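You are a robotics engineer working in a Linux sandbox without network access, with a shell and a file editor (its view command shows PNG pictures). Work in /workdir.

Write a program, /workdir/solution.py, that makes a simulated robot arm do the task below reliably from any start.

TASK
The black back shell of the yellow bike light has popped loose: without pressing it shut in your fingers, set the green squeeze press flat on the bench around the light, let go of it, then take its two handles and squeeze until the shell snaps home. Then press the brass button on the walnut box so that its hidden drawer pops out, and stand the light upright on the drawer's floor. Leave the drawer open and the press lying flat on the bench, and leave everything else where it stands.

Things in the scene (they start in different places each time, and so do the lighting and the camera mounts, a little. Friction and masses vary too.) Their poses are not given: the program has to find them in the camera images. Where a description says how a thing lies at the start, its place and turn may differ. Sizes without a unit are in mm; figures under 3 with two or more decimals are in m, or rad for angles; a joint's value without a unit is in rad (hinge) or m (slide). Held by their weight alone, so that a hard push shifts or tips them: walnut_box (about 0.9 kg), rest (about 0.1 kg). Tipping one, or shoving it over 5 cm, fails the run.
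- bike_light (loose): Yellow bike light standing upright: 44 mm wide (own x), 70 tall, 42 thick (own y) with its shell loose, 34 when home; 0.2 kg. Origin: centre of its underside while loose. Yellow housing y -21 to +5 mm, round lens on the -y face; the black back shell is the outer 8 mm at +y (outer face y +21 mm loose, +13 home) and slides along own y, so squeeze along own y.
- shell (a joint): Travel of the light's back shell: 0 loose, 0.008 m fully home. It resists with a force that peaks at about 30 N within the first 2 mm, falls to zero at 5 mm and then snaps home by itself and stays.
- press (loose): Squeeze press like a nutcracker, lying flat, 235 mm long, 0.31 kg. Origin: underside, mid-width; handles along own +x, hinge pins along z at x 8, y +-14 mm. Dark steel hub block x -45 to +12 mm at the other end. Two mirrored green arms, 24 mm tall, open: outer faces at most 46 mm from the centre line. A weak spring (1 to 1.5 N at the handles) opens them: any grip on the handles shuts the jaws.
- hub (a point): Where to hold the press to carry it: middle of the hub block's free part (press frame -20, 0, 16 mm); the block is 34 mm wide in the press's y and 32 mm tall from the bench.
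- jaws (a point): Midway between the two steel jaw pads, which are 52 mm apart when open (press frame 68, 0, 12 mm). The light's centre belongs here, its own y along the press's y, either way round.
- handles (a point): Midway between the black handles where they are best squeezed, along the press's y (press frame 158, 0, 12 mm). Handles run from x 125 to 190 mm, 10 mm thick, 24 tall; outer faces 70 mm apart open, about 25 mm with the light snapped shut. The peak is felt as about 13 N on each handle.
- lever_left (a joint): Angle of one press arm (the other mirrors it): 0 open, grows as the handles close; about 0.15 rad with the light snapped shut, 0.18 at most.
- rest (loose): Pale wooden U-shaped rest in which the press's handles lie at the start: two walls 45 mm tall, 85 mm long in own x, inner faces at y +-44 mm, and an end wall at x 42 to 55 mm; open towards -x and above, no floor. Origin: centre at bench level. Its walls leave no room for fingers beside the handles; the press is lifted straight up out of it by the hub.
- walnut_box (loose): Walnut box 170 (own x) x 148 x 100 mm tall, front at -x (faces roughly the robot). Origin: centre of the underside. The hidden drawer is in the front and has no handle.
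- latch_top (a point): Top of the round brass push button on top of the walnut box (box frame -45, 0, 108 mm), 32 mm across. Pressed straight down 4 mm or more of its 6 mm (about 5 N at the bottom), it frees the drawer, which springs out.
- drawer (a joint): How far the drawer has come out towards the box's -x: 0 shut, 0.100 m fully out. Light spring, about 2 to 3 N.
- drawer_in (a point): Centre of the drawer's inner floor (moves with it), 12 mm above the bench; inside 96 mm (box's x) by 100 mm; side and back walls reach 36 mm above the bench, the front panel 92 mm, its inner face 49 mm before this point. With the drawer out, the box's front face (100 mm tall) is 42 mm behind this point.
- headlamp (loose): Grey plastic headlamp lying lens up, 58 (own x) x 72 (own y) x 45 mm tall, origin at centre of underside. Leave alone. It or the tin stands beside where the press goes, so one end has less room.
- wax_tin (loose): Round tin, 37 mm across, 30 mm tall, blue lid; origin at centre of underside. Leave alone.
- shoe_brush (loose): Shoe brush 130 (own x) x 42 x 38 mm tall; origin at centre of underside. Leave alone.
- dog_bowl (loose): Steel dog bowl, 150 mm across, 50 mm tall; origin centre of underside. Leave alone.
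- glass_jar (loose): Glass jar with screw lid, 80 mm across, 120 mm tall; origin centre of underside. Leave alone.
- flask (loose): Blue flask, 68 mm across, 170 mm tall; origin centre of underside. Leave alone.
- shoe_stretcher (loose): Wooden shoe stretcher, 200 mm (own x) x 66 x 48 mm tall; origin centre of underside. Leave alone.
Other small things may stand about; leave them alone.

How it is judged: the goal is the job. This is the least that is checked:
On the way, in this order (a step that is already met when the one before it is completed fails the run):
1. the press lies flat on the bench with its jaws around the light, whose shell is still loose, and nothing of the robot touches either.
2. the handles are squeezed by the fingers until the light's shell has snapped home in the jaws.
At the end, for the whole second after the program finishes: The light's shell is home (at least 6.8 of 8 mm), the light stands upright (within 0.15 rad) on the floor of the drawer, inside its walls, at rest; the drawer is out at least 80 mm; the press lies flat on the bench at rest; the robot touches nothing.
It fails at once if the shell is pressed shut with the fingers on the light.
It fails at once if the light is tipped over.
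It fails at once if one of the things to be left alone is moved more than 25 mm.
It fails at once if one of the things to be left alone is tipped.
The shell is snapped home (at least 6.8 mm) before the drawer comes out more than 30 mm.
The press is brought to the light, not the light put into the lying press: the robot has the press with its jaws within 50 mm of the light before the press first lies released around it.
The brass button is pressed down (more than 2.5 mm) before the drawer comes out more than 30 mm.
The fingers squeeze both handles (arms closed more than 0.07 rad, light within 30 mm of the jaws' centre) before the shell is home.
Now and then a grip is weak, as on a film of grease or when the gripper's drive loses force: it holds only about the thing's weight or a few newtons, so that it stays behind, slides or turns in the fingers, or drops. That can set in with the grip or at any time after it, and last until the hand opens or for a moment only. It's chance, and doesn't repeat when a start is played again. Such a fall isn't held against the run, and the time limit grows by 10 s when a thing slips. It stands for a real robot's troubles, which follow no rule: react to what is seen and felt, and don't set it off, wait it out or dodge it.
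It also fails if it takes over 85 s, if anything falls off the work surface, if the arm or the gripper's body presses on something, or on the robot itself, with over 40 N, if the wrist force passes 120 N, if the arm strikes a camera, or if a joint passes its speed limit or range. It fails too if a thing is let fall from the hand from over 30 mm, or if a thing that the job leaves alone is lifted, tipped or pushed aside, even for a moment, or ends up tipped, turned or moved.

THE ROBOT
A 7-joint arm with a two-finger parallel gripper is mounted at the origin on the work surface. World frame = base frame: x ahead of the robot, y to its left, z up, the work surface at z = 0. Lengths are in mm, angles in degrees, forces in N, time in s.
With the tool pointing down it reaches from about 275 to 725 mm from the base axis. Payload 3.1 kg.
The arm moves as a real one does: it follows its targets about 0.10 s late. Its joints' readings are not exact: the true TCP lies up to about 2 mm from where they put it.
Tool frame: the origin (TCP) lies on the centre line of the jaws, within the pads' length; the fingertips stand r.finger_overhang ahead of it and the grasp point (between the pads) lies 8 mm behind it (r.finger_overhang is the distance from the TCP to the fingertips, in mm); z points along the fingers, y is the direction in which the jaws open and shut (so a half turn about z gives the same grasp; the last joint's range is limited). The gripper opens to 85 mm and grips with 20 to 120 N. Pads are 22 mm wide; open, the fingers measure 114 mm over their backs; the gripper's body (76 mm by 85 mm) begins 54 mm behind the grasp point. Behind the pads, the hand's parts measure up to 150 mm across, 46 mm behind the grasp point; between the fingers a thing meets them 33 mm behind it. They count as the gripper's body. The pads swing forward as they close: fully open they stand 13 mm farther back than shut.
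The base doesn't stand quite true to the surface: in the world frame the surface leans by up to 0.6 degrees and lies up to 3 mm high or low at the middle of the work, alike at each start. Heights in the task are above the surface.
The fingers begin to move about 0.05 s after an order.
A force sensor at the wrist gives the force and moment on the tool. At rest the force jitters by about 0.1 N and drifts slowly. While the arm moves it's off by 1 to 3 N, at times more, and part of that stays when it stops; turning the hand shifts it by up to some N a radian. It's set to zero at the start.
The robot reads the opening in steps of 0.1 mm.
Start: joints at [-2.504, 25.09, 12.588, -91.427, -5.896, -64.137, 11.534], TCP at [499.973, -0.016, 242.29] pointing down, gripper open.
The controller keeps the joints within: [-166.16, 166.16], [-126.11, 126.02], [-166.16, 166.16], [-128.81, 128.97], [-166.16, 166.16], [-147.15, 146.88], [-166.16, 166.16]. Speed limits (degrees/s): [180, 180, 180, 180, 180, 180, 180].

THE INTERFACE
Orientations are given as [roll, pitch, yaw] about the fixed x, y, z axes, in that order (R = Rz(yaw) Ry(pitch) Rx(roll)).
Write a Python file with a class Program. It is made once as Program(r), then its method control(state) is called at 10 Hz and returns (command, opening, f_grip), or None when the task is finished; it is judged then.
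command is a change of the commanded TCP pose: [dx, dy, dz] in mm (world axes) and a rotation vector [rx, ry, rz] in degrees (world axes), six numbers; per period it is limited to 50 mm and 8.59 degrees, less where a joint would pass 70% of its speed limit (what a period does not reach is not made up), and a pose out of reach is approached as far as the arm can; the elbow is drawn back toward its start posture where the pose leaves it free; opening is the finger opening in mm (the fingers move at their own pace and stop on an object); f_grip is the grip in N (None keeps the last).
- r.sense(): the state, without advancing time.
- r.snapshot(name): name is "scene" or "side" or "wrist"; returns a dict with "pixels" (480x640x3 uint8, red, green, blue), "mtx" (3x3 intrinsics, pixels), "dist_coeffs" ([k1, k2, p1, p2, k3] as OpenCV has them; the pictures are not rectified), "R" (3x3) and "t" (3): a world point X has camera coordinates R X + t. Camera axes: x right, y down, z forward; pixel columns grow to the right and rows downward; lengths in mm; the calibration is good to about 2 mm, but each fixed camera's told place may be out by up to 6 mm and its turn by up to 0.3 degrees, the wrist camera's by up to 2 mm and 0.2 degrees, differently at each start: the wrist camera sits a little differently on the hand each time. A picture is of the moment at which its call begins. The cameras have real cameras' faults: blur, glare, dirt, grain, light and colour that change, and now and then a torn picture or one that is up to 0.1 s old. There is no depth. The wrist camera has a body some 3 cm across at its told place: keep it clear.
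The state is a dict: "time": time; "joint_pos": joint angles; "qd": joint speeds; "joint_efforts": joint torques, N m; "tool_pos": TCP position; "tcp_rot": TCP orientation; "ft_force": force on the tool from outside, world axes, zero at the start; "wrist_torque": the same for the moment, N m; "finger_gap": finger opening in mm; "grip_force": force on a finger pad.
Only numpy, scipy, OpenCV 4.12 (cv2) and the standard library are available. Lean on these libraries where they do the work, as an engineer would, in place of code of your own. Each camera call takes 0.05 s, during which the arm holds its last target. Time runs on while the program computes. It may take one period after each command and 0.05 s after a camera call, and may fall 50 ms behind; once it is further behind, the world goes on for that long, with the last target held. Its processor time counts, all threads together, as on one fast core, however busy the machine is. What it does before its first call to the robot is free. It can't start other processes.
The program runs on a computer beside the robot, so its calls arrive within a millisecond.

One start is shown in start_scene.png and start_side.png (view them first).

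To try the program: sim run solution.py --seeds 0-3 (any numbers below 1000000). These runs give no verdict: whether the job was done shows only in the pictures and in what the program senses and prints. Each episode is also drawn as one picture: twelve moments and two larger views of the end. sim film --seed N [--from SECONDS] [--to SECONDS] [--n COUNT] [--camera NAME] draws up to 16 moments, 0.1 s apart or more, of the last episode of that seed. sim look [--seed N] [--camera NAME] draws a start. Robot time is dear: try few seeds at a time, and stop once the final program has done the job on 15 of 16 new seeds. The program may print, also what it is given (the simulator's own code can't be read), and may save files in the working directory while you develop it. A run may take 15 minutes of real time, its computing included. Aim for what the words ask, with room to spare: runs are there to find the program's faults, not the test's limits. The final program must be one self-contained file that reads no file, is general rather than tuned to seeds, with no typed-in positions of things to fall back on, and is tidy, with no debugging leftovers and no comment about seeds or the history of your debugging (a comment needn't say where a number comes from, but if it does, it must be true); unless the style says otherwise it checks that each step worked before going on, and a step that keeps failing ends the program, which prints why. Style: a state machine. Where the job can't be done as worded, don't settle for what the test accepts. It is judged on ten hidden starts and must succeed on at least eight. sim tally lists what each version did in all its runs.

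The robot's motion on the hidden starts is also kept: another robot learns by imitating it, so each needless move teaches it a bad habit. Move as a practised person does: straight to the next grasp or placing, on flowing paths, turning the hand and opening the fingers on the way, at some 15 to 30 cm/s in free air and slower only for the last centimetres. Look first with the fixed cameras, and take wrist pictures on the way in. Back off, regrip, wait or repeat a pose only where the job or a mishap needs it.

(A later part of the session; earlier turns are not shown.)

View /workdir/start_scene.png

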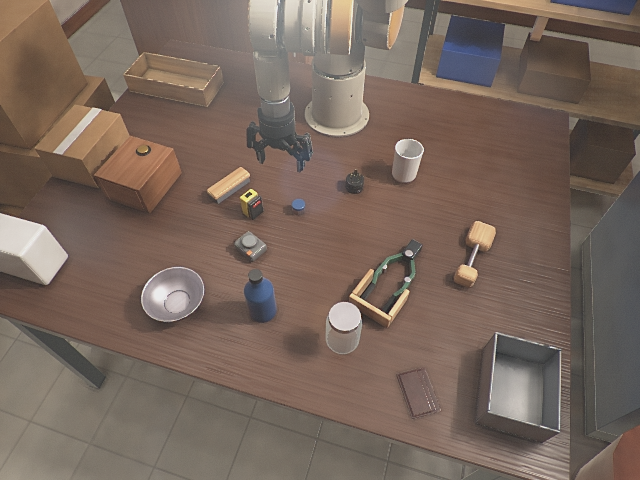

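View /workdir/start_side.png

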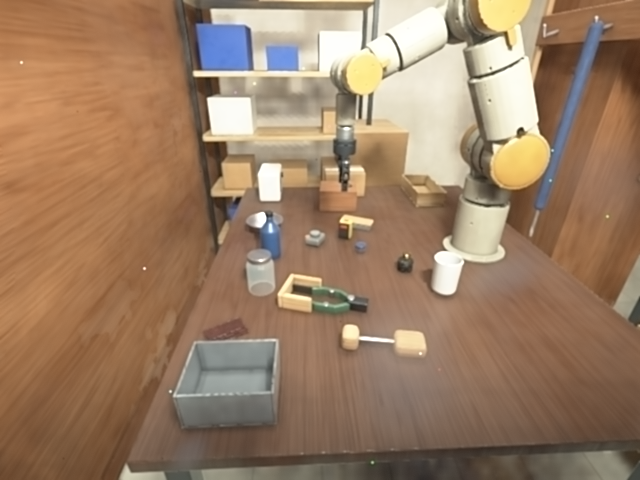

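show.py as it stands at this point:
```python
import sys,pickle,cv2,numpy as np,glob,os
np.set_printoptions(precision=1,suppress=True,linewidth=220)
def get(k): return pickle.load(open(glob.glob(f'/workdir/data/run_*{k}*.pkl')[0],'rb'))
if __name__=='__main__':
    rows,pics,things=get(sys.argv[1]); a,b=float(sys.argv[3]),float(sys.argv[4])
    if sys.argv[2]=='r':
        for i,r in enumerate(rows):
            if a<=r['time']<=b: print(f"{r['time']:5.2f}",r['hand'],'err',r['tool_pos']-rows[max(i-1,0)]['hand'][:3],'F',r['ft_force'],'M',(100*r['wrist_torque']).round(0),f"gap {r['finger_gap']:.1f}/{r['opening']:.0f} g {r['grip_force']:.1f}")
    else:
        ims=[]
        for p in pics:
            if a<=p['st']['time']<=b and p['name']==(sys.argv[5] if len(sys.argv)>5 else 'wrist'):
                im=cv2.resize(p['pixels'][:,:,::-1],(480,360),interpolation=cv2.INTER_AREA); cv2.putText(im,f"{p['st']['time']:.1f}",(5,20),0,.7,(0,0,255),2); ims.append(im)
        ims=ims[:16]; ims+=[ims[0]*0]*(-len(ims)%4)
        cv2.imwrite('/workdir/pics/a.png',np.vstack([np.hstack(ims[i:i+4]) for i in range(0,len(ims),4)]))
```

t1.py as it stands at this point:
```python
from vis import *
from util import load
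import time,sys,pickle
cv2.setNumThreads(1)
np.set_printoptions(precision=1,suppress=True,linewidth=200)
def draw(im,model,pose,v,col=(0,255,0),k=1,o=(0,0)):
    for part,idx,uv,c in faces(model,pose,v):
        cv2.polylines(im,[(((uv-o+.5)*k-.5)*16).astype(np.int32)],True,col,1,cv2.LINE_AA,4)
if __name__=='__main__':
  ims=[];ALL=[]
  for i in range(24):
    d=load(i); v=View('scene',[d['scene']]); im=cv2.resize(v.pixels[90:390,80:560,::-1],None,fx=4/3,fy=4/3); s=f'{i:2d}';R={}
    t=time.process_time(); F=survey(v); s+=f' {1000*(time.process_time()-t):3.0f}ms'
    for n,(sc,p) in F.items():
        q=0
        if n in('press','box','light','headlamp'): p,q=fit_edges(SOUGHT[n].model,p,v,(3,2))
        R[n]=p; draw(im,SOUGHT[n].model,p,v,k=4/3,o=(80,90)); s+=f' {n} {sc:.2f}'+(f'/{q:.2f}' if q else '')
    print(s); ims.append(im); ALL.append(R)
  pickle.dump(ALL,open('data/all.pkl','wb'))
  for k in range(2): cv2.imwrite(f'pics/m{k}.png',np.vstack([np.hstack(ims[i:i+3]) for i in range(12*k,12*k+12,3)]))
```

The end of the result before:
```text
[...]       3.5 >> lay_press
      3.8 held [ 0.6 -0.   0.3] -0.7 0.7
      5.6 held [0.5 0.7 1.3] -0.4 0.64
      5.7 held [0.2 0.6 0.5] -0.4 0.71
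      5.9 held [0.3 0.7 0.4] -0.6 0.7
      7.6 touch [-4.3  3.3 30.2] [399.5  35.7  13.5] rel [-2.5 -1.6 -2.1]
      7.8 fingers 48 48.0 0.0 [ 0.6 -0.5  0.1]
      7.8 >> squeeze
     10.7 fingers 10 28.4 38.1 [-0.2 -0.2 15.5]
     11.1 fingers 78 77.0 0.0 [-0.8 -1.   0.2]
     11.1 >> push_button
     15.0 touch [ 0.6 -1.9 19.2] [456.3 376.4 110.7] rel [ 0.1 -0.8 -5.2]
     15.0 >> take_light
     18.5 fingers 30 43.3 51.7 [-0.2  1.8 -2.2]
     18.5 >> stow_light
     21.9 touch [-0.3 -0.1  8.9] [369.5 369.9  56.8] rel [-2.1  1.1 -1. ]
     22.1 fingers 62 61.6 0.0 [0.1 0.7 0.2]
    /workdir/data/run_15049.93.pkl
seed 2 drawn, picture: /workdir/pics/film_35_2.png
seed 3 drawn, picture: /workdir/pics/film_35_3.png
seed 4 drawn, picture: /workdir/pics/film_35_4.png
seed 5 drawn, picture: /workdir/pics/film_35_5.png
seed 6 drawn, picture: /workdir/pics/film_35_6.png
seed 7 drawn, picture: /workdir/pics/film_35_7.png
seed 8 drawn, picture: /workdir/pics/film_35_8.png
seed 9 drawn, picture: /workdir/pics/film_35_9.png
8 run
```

```bash
cd /workdir; python3 show.py 15055 r 3 9; grep -A40 "seed 4:" log1.txt | grep track; grep track log1.txt | awk '{print $3, $(NF-3), $(NF-2)}' | sort -k1,1 -k3,3n | tr '\n' ';'; python3 show.py 15000 p 8 10; cp pics/a.png pics/b.png; python3 show.py 15055 p 3 10
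```

View /workdir/pics/a.png

View /workdir/pics/b.png

```bash
cd /workdir; sim film --seed 7 --from 3 --to 8.5 --n 12 --camera side
```

```text
 3.01 [ 353.1 -271.9   11.8   15.2    0. ] err [-2.2  1.3 -0.4] F [ 0.4 -1.9  0.8] M [-21.  -5.   1.] gap 37.3/20 g 0.2
 3.11 [ 353.1 -271.9   11.8   15.2    0. ] err [-2.1  1.   0. ] F [-2.7  2.   2.9] M [20. 41.  5.] gap 32.7/20 g 99.9
 3.21 [ 353.1 -271.9   15.9   15.2    0. ] err [-2.   0.8 -0. ] F [ 1.4 -0.6  2.3] M [-26. -21.  -8.] gap 32.7/20 g 99.6
 3.31 [ 353.1 -271.9   27.8   15.2    0. ] err [-2.5  1.3 -4.3] F [-0.   0.1  1.5] M [-22. -12.  -0.] gap 33.7/20 g 23.1
 3.41 [ 353.1 -271.9   47.7   15.2    0. ] err [ -3.6   2.3 -13.8] F [-0.4  0.1 -2.1] M [-14.  -7.  -2.] gap 33.8/20 g 6.8
 3.51 [ 353.1 -271.9   67.1   15.2    0. ] err [ -4.4   1.9 -20.1] F [-0.7  0.6 -1.5] M [4. 3. 4.] gap 33.8/20 g 5.4
 3.61 [ 353.5 -271.5   78.6   15.5    0. ] err [ -2.4   1.9 -19.1] F [-0.2  0.5 -0.5] M [ 0. -2.  0.] gap 30.4/20 g 0.0
 3.76 [ 356.9 -268.3   84.8   18.     0. ] err [ 0.1  0.6 -8.3] F [ 0.5 -0.2  0.1] M [-3. -8.  1.] gap 20.0/20 g 0.0
 3.86 [ 363.1 -262.5   90.6   22.4    0. ] err [-4.6 -0.8 -6.7] F [-1.2 -0.6  0.9] M [-5.  6.  0.] gap 20.0/20 g 0.0
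 3.96 [ 371.4 -254.6   96.    28.4    0. ] err [-6.7 -2.9 -5.9] F [-0.9 -0.6  0. ] M [-1.  3.  1.] gap 20.0/20 g 0.0
 4.06 [ 380.1 -246.4  100.4   34.6    0. ] err [-8.8 -6.2 -5.4] F [-0.2  0.6 -0.6] M [-2.  3.  1.] gap 20.0/20 g 0.0
 4.16 [ 388.9 -238.1  104.1   40.7    0. ] err [-9.3 -8.5 -4.1] F [-1.4 -0.9  0.5] M [-2.  2.  1.] gap 20.0/20 g 0.0
 4.26 [ 397.8 -229.8  107.4   46.8    0. ] err [-9.1 -9.2 -3.2] F [-0.8  0.6 -0.4] M [-0.  3.  2.] gap 20.0/20 g 0.0
 4.36 [ 406.7 -221.3  110.4   53.     0. ] err [-9.3 -9.3 -2.8] F [-0.8  0.8  0. ] M [0. 1. 1.] gap 20.0/20 g 0.0
 4.46 [ 415.8 -212.8  113.1   59.1    0. ] err [-10.3  -9.   -2.9] F [-0.6  1.  -0.3] M [0. 2. 2.] gap 20.0/20 g 0.0
 4.56 [ 425.  -204.1  115.6   65.2    0. ] err [-11.9  -8.5  -3.2] F [-1.7  0.9  0.2] M [1. 6. 1.] gap 20.0/20 g 0.0
 4.66 [ 434.2 -195.4  117.9   71.3    0. ] err [-12.1  -8.7  -3.1] F [-1.7  0.6 -0.6] M [0. 3. 3.] gap 20.0/20 g 0.0
 4.76 [ 443.6 -186.5  120.    77.4    0. ] err [-12.1  -8.9  -2.9] F [-1.9  0.9 -0.1] M [1. 4. 1.] gap 20.0/20 g 0.0
 4.86 [ 453.2 -177.6  122.    83.4    0. ] err [-12.3  -9.1  -2.7] F [-2.2  0.7 -0.6] M [2. 4. 2.] gap 20.0/20 g 0.0
 4.96 [ 462.8 -168.5  123.8   89.4    0. ] err [-12.4  -9.3  -2.6] F [-2.2  0.8  0.4] M [1. 5. 2.] gap 20.0/20 g 0.0
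 5.06 [ 472.7 -159.2  125.4   95.4    0. ] err [-12.4  -9.7  -1.9] F [-2.6  0.9 -0.4] M [1. 5. 2.] gap 20.0/20 g 0.0
 5.16 [ 482.7 -149.7  126.9  101.4    0. ] err [-12.  -10.3  -0.5] F [-2.4  0.1 -0.8] M [2. 7. 2.] gap 20.0/20 g 0.0
 5.26 [ 493.  -140.1  128.2  107.3    0. ] err [-11.4 -11.    1.3] F [-2.   0.4  0.9] M [-0.  6.  2.] gap 20.0/20 g 0.0
 5.36 [ 503.5 -130.1  129.3  113.2    0. ] err [-11.7 -11.4   1.6] F [-2.4 -0.5 -0.7] M [-0.  8.  2.] gap 20.0/20 g 0.0
 5.46 [ 514.4 -119.8  130.1  118.9    0. ] err [-12.  -11.7   1.7] F [-2.4  0.5  0. ] M [-1.  8.  1.] gap 20.0/20 g 0.0
 5.56 [ 525.9 -109.   130.7  124.5    0. ] err [-12.4 -12.2   1.9] F [-3.   0.2 -0.5] M [-1.  8.  1.] gap 20.0/20 g 0.0
 5.66 [538.1 -97.6 130.8 130.    0. ] err [-12.9 -12.7   2.1] F [-3.1 -0.4 -0.7] M [-2.  8.  1.] gap 20.0/20 g 0.0
 5.76 [551.4 -85.  130.1 134.9   0. ] err [-13.6 -13.6   2.5] F [-3.6 -0.3  0. ] M [-2.  8.  2.] gap 20.0/20 g 0.0
 5.86 [563.5 -73.6 128.5 138.    0. ] err [-14.7 -14.7   3.1] F [-3.8 -0.4  1. ] M [-2. 10.  1.] gap 20.0/20 g 0.0
 5.96 [579.  -63.8 125.2 139.7   0. ] err [-13.5 -13.8   4. ] F [-3.5 -0.6 -0.2] M [0. 7. 0.] gap 20.0/20 g 0.0
 6.11 [589.1 -56.4 119.  140.2   0. ] err [-14.8 -10.1   4.9] F [-4.6 -1.1  0.2] M [-4. 19.  1.] gap 20.0/20 g 0.0
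 6.21 [590.5 -56.2 110.8 139.9   0. ] err [-12.3 -10.4   7.6] F [-2.7 -0.2  0.2] M [-2.  4.  1.] gap 20.0/20 g 0.0
 6.36 [590.5 -56.2 103.3 139.9   0. ] err [-2.   1.5  7.7] F [-2.5  0.8  0.7] M [8. 1. 1.] gap 20.0/20 g 0.0
 6.46 [590.5 -56.2  95.9 139.9   0. ] err [-3.3  0.   7.8] F [-3.  -0.6 -0.3] M [-2. 10.  1.] gap 20.0/20 g 0.0
 6.56 [590.5 -56.2  84.5 139.9   0. ] err [-2.5 -0.8  7.3] F [-3.2 -0.6  0.3] M [-4.  7.  1.] gap 20.0/20 g 0.0
 6.66 [590.5 -56.2  71.5 139.9   0. ] err [-1.4  0.1 10.7] F [-3.  -0.6  1.2] M [-2.  8.  1.] gap 20.0/20 g 0.0
 6.76 [590.5 -56.2  58.6 139.9   0. ] err [ 0.1  0.9 12.3] F [-3.  -1.2  0.2] M [-2.  7.  0.] gap 20.0/20 g 0.0
 6.86 [590.5 -56.2  45.7 139.9   0. ] err [ 0.2  1.1 11.6] F [-2.7 -0.8  0.2] M [-1.  7.  0.] gap 20.0/20 g 0.0
 6.96 [590.5 -56.2  32.8 139.9   0. ] err [ 0.   0.9 11.2] F [-3.8 -0.9  0.3] M [-2.  8.  0.] gap 20.0/20 g 0.0
 7.06 [590.5 -56.2  21.2 139.9   0. ] err [ 0.3  0.4 11.4] F [-3.8 -0.7  0.4] M [-2.  7.  1.] gap 20.0/20 g 0.0
 7.16 [590.5 -56.2  16.7 139.9   0. ] err [ 0.3  0.2 10.4] F [-3.3 -0.6 -0.2] M [-2.  8.  1.] gap 20.0/20 g 0.0
 7.26 [590.5 -56.2  15.6 139.9   0. ] err [-0.5  0.2  3.7] F [-3.  -0.4 -0.9] M [-0.  8.  1.] gap 20.0/20 g 0.0
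 7.36 [590.5 -56.2  14.5 139.9   0. ] err [-0.1 -0.7  0.5] F [-3.  -0.3 -0.6] M [-1.  8. -0.] gap 20.0/20 g 0.0
 7.46 [590.5 -56.2  13.4 139.9   0. ] err [ 1.3 -0.9  1.6] F [-3.  -0.5  0.1] M [-2.  6.  0.] gap 20.0/20 g 0.0
 7.56 [590.5 -56.2  12.3 139.9   0. ] err [ 1.6 -0.4  2.1] F [-3.  -0.5  0.2] M [-1.  8.  1.] gap 20.0/20 g 0.0
 7.66 [590.5 -56.2  11.2 139.9   0. ] err [ 1.1 -0.3  1.8] F [-2.9 -0.3 -0. ] M [-2.  7. -0.] gap 20.0/20 g 0.0
 7.76 [590.5 -56.2  10.1 139.9   0. ] err [ 0.8 -0.2  1.5] F [-3.2 -0.5 -0. ] M [-2.  8.  1.] gap 20.0/20 g 0.0
 7.86 [590.5 -56.2   9.  139.9   0. ] err [ 0.7 -0.1  1.3] F [-2.9 -0.5  0.2] M [-2.  8.  1.] gap 20.0/20 g 0.0
 7.96 [590.5 -56.2   7.9 139.9   0. ] err [0.6 0.  1.2] F [-3.1 -0.6  0.2] M [-1.  8.  1.] gap 20.0/20 g 0.0
 8.06 [590.5 -56.2  10.4 139.9   0. ] err [ 0.7 -0.1  2.1] F [-7.7  1.6 16.6] M [ 33. 120.  -3.] gap 20.0/48 g 8.2
 8.16 [590.5 -56.2  10.4 139.9   0. ] err [ 2.4  1.9 -0.6] F [-0.6  8.6  7.6] M [165. -29.  -5.] gap 25.9/48 g 4.0
 8.26 [590.5 -56.2  10.4 139.9   0. ] err [ 1.3  0.9 -0.9] F [-2.5 -1.1 -0.1] M [-4.  3.  1.] gap 40.8/48 g 0.0
 8.36 [590.5 -56.2  14.3 139.9   0. ] err [ 1.4  0.  -0.2] F [-2.7 -0.8 -0. ] M [-3.  6.  1.] gap 48.0/48 g 0.0
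 8.46 [590.5 -56.2  25.9 139.9   0. ] err [ 1.5  0.4 -3.6] F [-2.5 -0.6  0.1] M [-2.  3.  0.] gap 48.0/48 g 0.0
 8.56 [590.5 -56.2  44.8 139.9   0. ] err [ -1.9   1.1 -14.2] F [-3.2 -0.1 -2. ] M [-1.  9.  1.] gap 48.0/48 g 0.0
 8.66 [590.3 -56.   60.9 139.9   0. ] err [ -2.8   0.1 -21.1] F [-2.7 -0.2 -1.3] M [-1.  6.  1.] gap 48.0/48 g 0.0
 8.76 [585.2 -51.7  70.8 139.9   0. ] err [ -0.2  -1.3 -15.9] F [-2.9 -1.6  1.1] M [-6.  4.  0.] gap 48.0/78 g 0.0
 8.86 [572.7 -41.2  78.9 139.9   0. ] err [ 6.1 -3.9 -8.8] F [-3.1 -0.   0.5] M [2. 8. 0.] gap 53.9/78 g 0.0
 8.96 [553.8 -25.3  84.3 139.9   0. ] err [ 15.9 -11.1  -5.4] F [-0.4 -1.7  0.9] M [-13. -11.  -0.] gap 68.3/78 g 0.0
      2.1 track press [504.3 333.4  -8.8 -31.7] [ 2.7  3.8 -8.8  1.1] 0.59 0.62 z -8.7
      2.3 track press [504.1 333.4  -9.4 -32.1] [-0.2  0.  -0.7 -0.4] 0.65 0.71 z -9.5
      5.6 track light [522.2 -25.6  -9.4 189.3] [ 6.6 -1.7  0.   0.1] 0.48 0.81 z -6.8
      5.9 track light [521.9 -23.8  -9.4 187.4] [-0.3  1.8  0.  -1.9] 0.8 0.67 z -5.1
      6.0 track light [521.5 -22.8  -9.4 188.3] [-0.4  1.   0.   0.9] 0.81 0.81 z -4.1
      8.6 track press [457.3 -39.2  -6.3  13.8] [ 1.7  0.2  0.3 -0.5] 0.47 0.68 z -6.2
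      8.8 track press [459.8 -39.1   2.5  13.3] [ 2.5  0.1  8.8 -0.5] 0.5 0.51 z 2.5
      9.0 track press [466.3 -37.8  -5.6  14. ] [ 6.5  1.3 -8.1  0.7] 0.54 0.52 z -5.6
      9.1 track press [457.  -40.2  -5.   14. ] [-9.3 -2.4  0.5  0. ] 0.48 0.71 z -5.1
      9.3 track press [456.9 -36.8  -4.7  12.8] [-0.1  3.4  0.4 -1.1] 0.56 0.58 z -5.0
      9.4 track press [459.  -39.4   2.9  13.1] [ 2.  -2.6  7.6  0.3] 0.56 0.35 z 2.7
      9.6 track press [458.  -31.5  -1.7  10.2] [ 1.   5.3  2.9 -2.7] 0.56 0.31 z 0.5
      9.7 track press [461.2 -38.8  -4.3  12.9] [ 4.2 -2.   0.3  0.1] 0.56 0.19 z -5.5
      9.9 track press [462.7 -39.4  -4.7  12.8] [ 5.8 -2.6  0.   0. ] 0.56 0.0 z -4.7
     10.0 track press [458.1 -31.   -0.9  10.2] [ 1.2  5.8  3.7 -2.7] 0.55 0.41 z -0.3
     10.2 track press [459.  -39.1   1.8  13. ] [ 2.1 -2.3  6.5  0.2] 0.55 0.41 z 1.7
box 0.52 0.5;box 0.57 0.83;box 0.63 0.86;box 0.57 0.87;box 0.64 0.87;box 0.52 0.88;box 0.61 0.92;box 0.71 0.92;box 0.73 0.93;box 0.75 0.94;box 0.61 0.96;box 0.78 0.97;box 0.65 1.0;light 0.6 0.0;light 0.29 0.22;light 0.49 0.43;light 0.37 0.49;light 0.38 0.55;light 0.58 0.56;light 0.48 0.61;light 0.8 0.67;light 0.69 0.73;light 0.72 0.75;light 0.8 0.77;light 0.7 0.8;light 0.48 0.81;light 0.81 0.81;light 0.61 0.82;light 0.69 0.83;light 0.81 0.84;light 0.84 0.85;light 0.85 0.89;light 0.57 0.9;light 0.86 0.9;light 0.72 0.91;light 0.77 0.93;light 0.64 0.95;light 0.87 0.95;light 0.72 0.97;light 0.75 0.97;light 0.76 0.97;light 0.76 0.98;light 0.81 0.98;light 0.83 0.98;light 0.88 0.98;light 0.67 1.0;light 0.89 1.0;press 0.04 0.0;press 0.05 0.0;press 0.12 0.0;press 0.14 0.0;press 0.14 0.0;press 0.14 0.0;press 0.14 0.0;press 0.15 0.0;press 0.15 0.0;press 0.15 0.0;press 0.15 0.0;press 0.56 0.0;press 0.56 0.19;press 0.47 0.25;press 0.56 0.31;press 0.56 0.35;press 0.56 0.37;press 0.49 0.41;press 0.55 0.41;press 0.55 0.41;press 0.52 0.46;press 0.59 0.46;press 0.55 0.47;press 0.57 0.49;press 0.59 0.49;press 0.64 0.5;press 0.67 0.5;press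 0.5 0.51;press 0.54 0.52;press 0.4 0.53;press 0.43 0.53;press 0.48 0.53;press 0.52 0.55;press 0.6 0.55;press 0.58 0.57;press 0.65 0.57;press 0.71 0.57;press 0.53 0.58;press 0.56 0.58;press 0.75 0.58;press 0.43 0.6;press 0.48 0.6;press 0.42 0.61;press 0.75 0.61;press 0.49 0.62;press 0.54 0.62;press 0.59 0.62;press 0.6 0.63;press 0.8 0.63;press 0.63 0.64;press 0.69 0.64;press 0.78 0.64;press 0.71 0.66;press 0.73 0.66;press 0.57 0.67;press 0.47 0.68;press 0.48 0.71;press 0.65 0.71;press 0.51 0.75;press 0.71 0.92;
```

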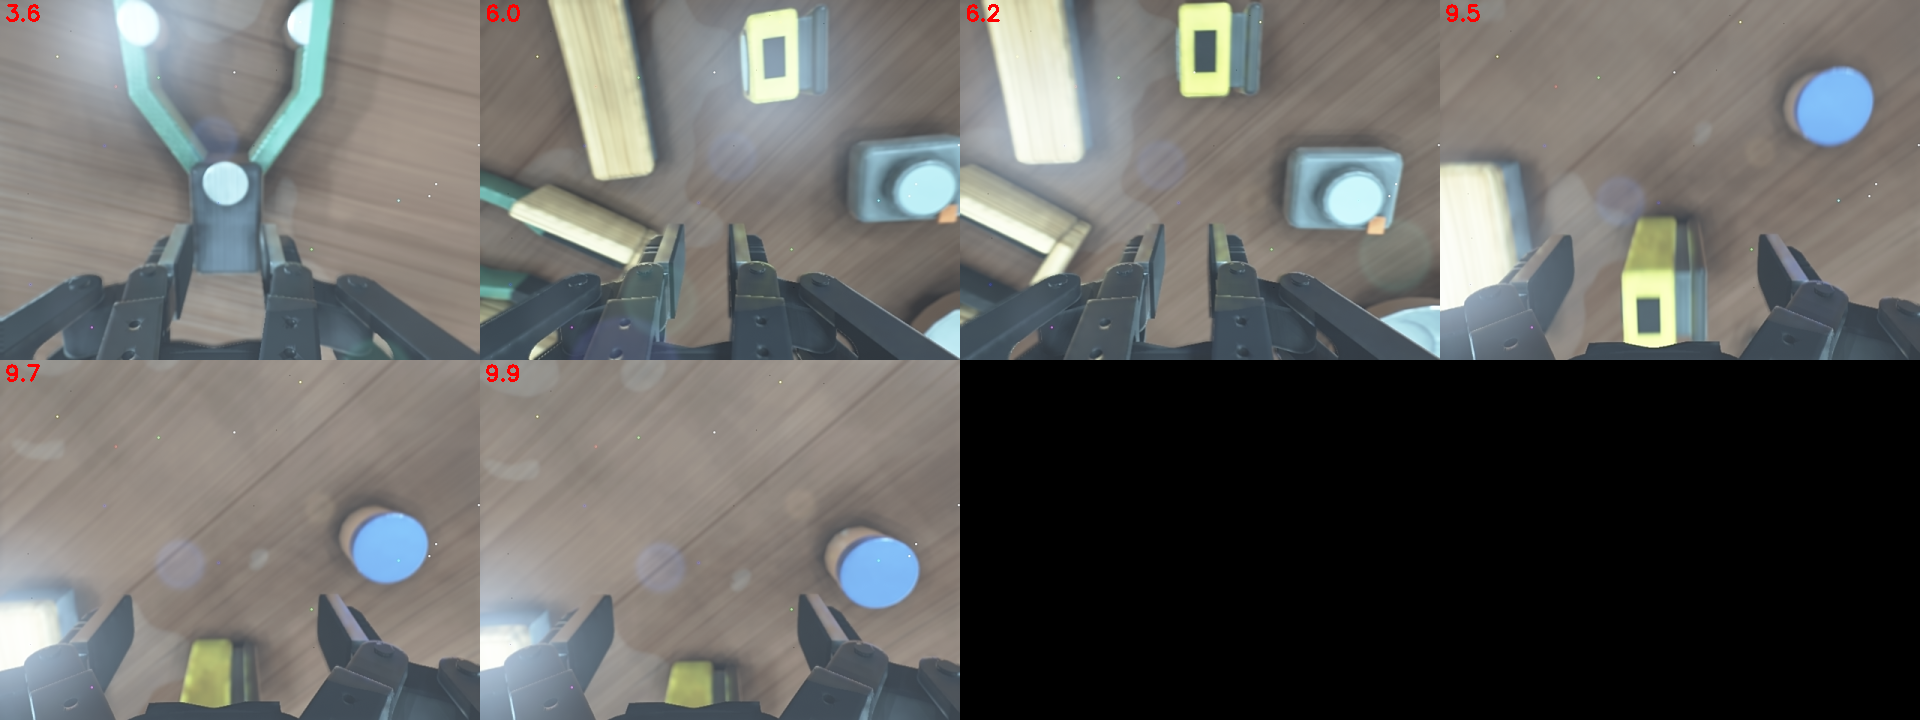

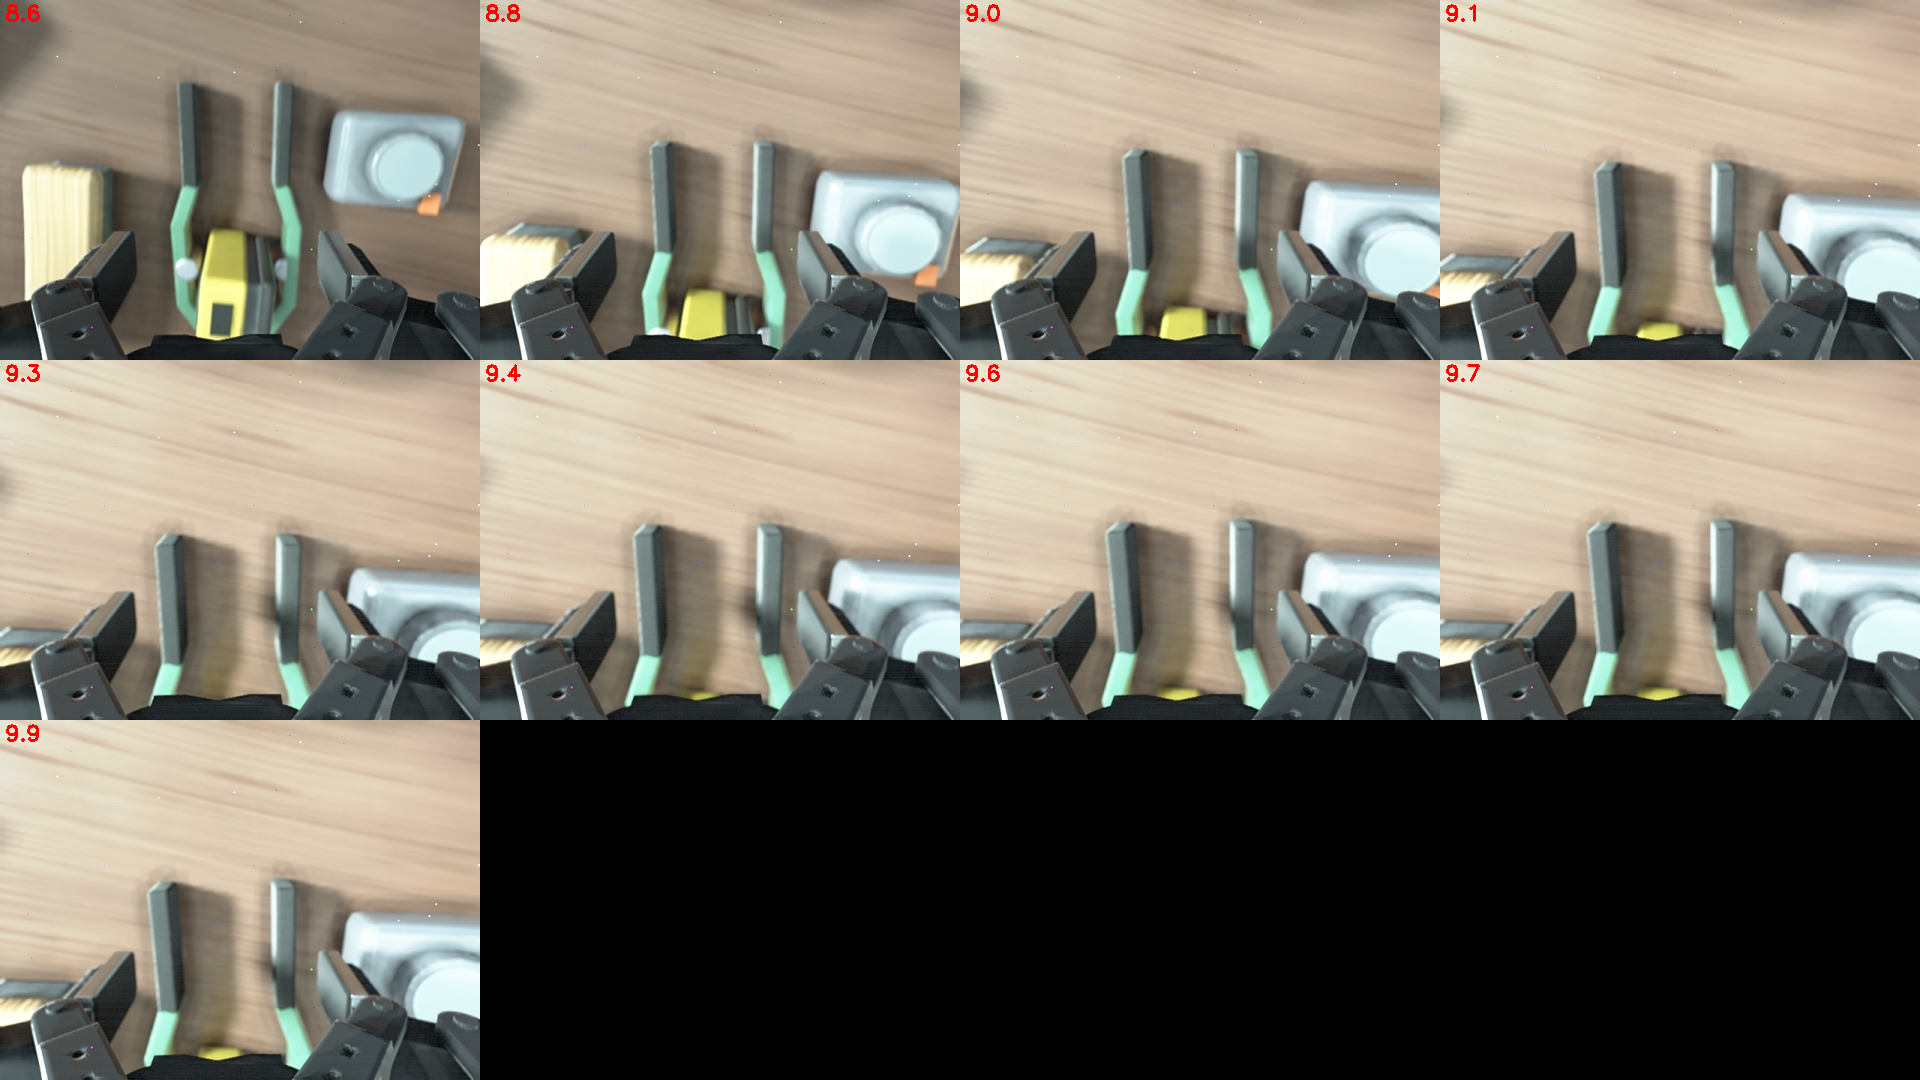

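```text
picture: /workdir/pics/part_0_7.png
```

```bash
cd /workdir; cat > t7.py <<'E'
from t1 import *
from show import get
ims=[]
FRONT=[prism(rect(-186,-176,-60,60),4,92,WALNUT)]
for k in ('14928','15014.88','15014.22','15014.05','15032','15046','15049'):
    rows,pics,th=get(k); B=th['box']
    S=[p for p in pics if p['name']=='scene']; row=[]
    for P in (S[3],):
        v=View('scene',[P]); c=v.project(place(B,(-120,0,60))).astype(int)
        im=cv2.resize(cv2.getRectSubPix(v.pixels,(121,121),tuple(c.astype(float)))[:,:,::-1],None,fx=3.5,fy=3.5)
        B2,q=fit_edges(BOX,B,v,(7,5)); draw(im,FRONT+BOX,B2,v,k=3.5,o=c-60); ims.append(im)
        v0=View('scene',[S[0]])
        print(k,[ (round(match(FRONT,B2,w,6)[0],2),round(fit_edges(FRONT,B2,w,(4,3))[1],2)) for w in (v,v0)],[round(fit_edges(FRONT+BOX,B2,w,(3,))[1],2) for w in (v,v0)], min(r['joint_pos'][6] for r in rows),max(r['joint_pos'][6] for r in rows))
ims+=[ims[0]*0]
cv2.imwrite('pics/a.png',np.vstack([np.hstack(ims[:4]),np.hstack(ims[4:])]))
rows,pics,th=get('15055'); print(rows[70]['joint_pos'])
E
python3 t7.py
```

View /workdir/pics/a.png

```text
14928 [(0.64, np.float64(1.0)), (0.03, 0.0)] [np.float64(1.0), np.float64(0.82)] -58.00357963290761 42.59504360830225
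15014.88 [(0.14, np.float64(1.0)), (-0.07, 0.0)] [np.float64(0.91), np.float64(0.85)] -45.64702921257175 80.2039222244398
15014.22 [(0.26, np.float64(1.0)), (0.06, 0.0)] [np.float64(0.98), np.float64(0.82)] -53.360442374574426 53.65343620256412
15014.05 [(0.39, np.float64(1.0)), (-0.17, 0.0)] [np.float64(1.0), np.float64(0.91)] -23.95671915169425 88.18039416618919
15032 [(0.17, np.float64(1.0)), (0.08, 0.0)] [np.float64(0.92), np.float64(0.77)] -63.3018570507343 47.05968613145363
15046 [(0.22, np.float64(1.0)), (-0.04, 0.0)] [np.float64(1.0), np.float64(0.81)] -34.57362320460242 61.74231505635633
15049 [(0.46, np.float64(1.0)), (0.04, 0.0)] [np.float64(1.0), np.float64(0.82)] -43.29212389050575 51.415386873735514
[ -14.3   52.    22.7  -88.1  -25.5  -45.  -121.1]
```

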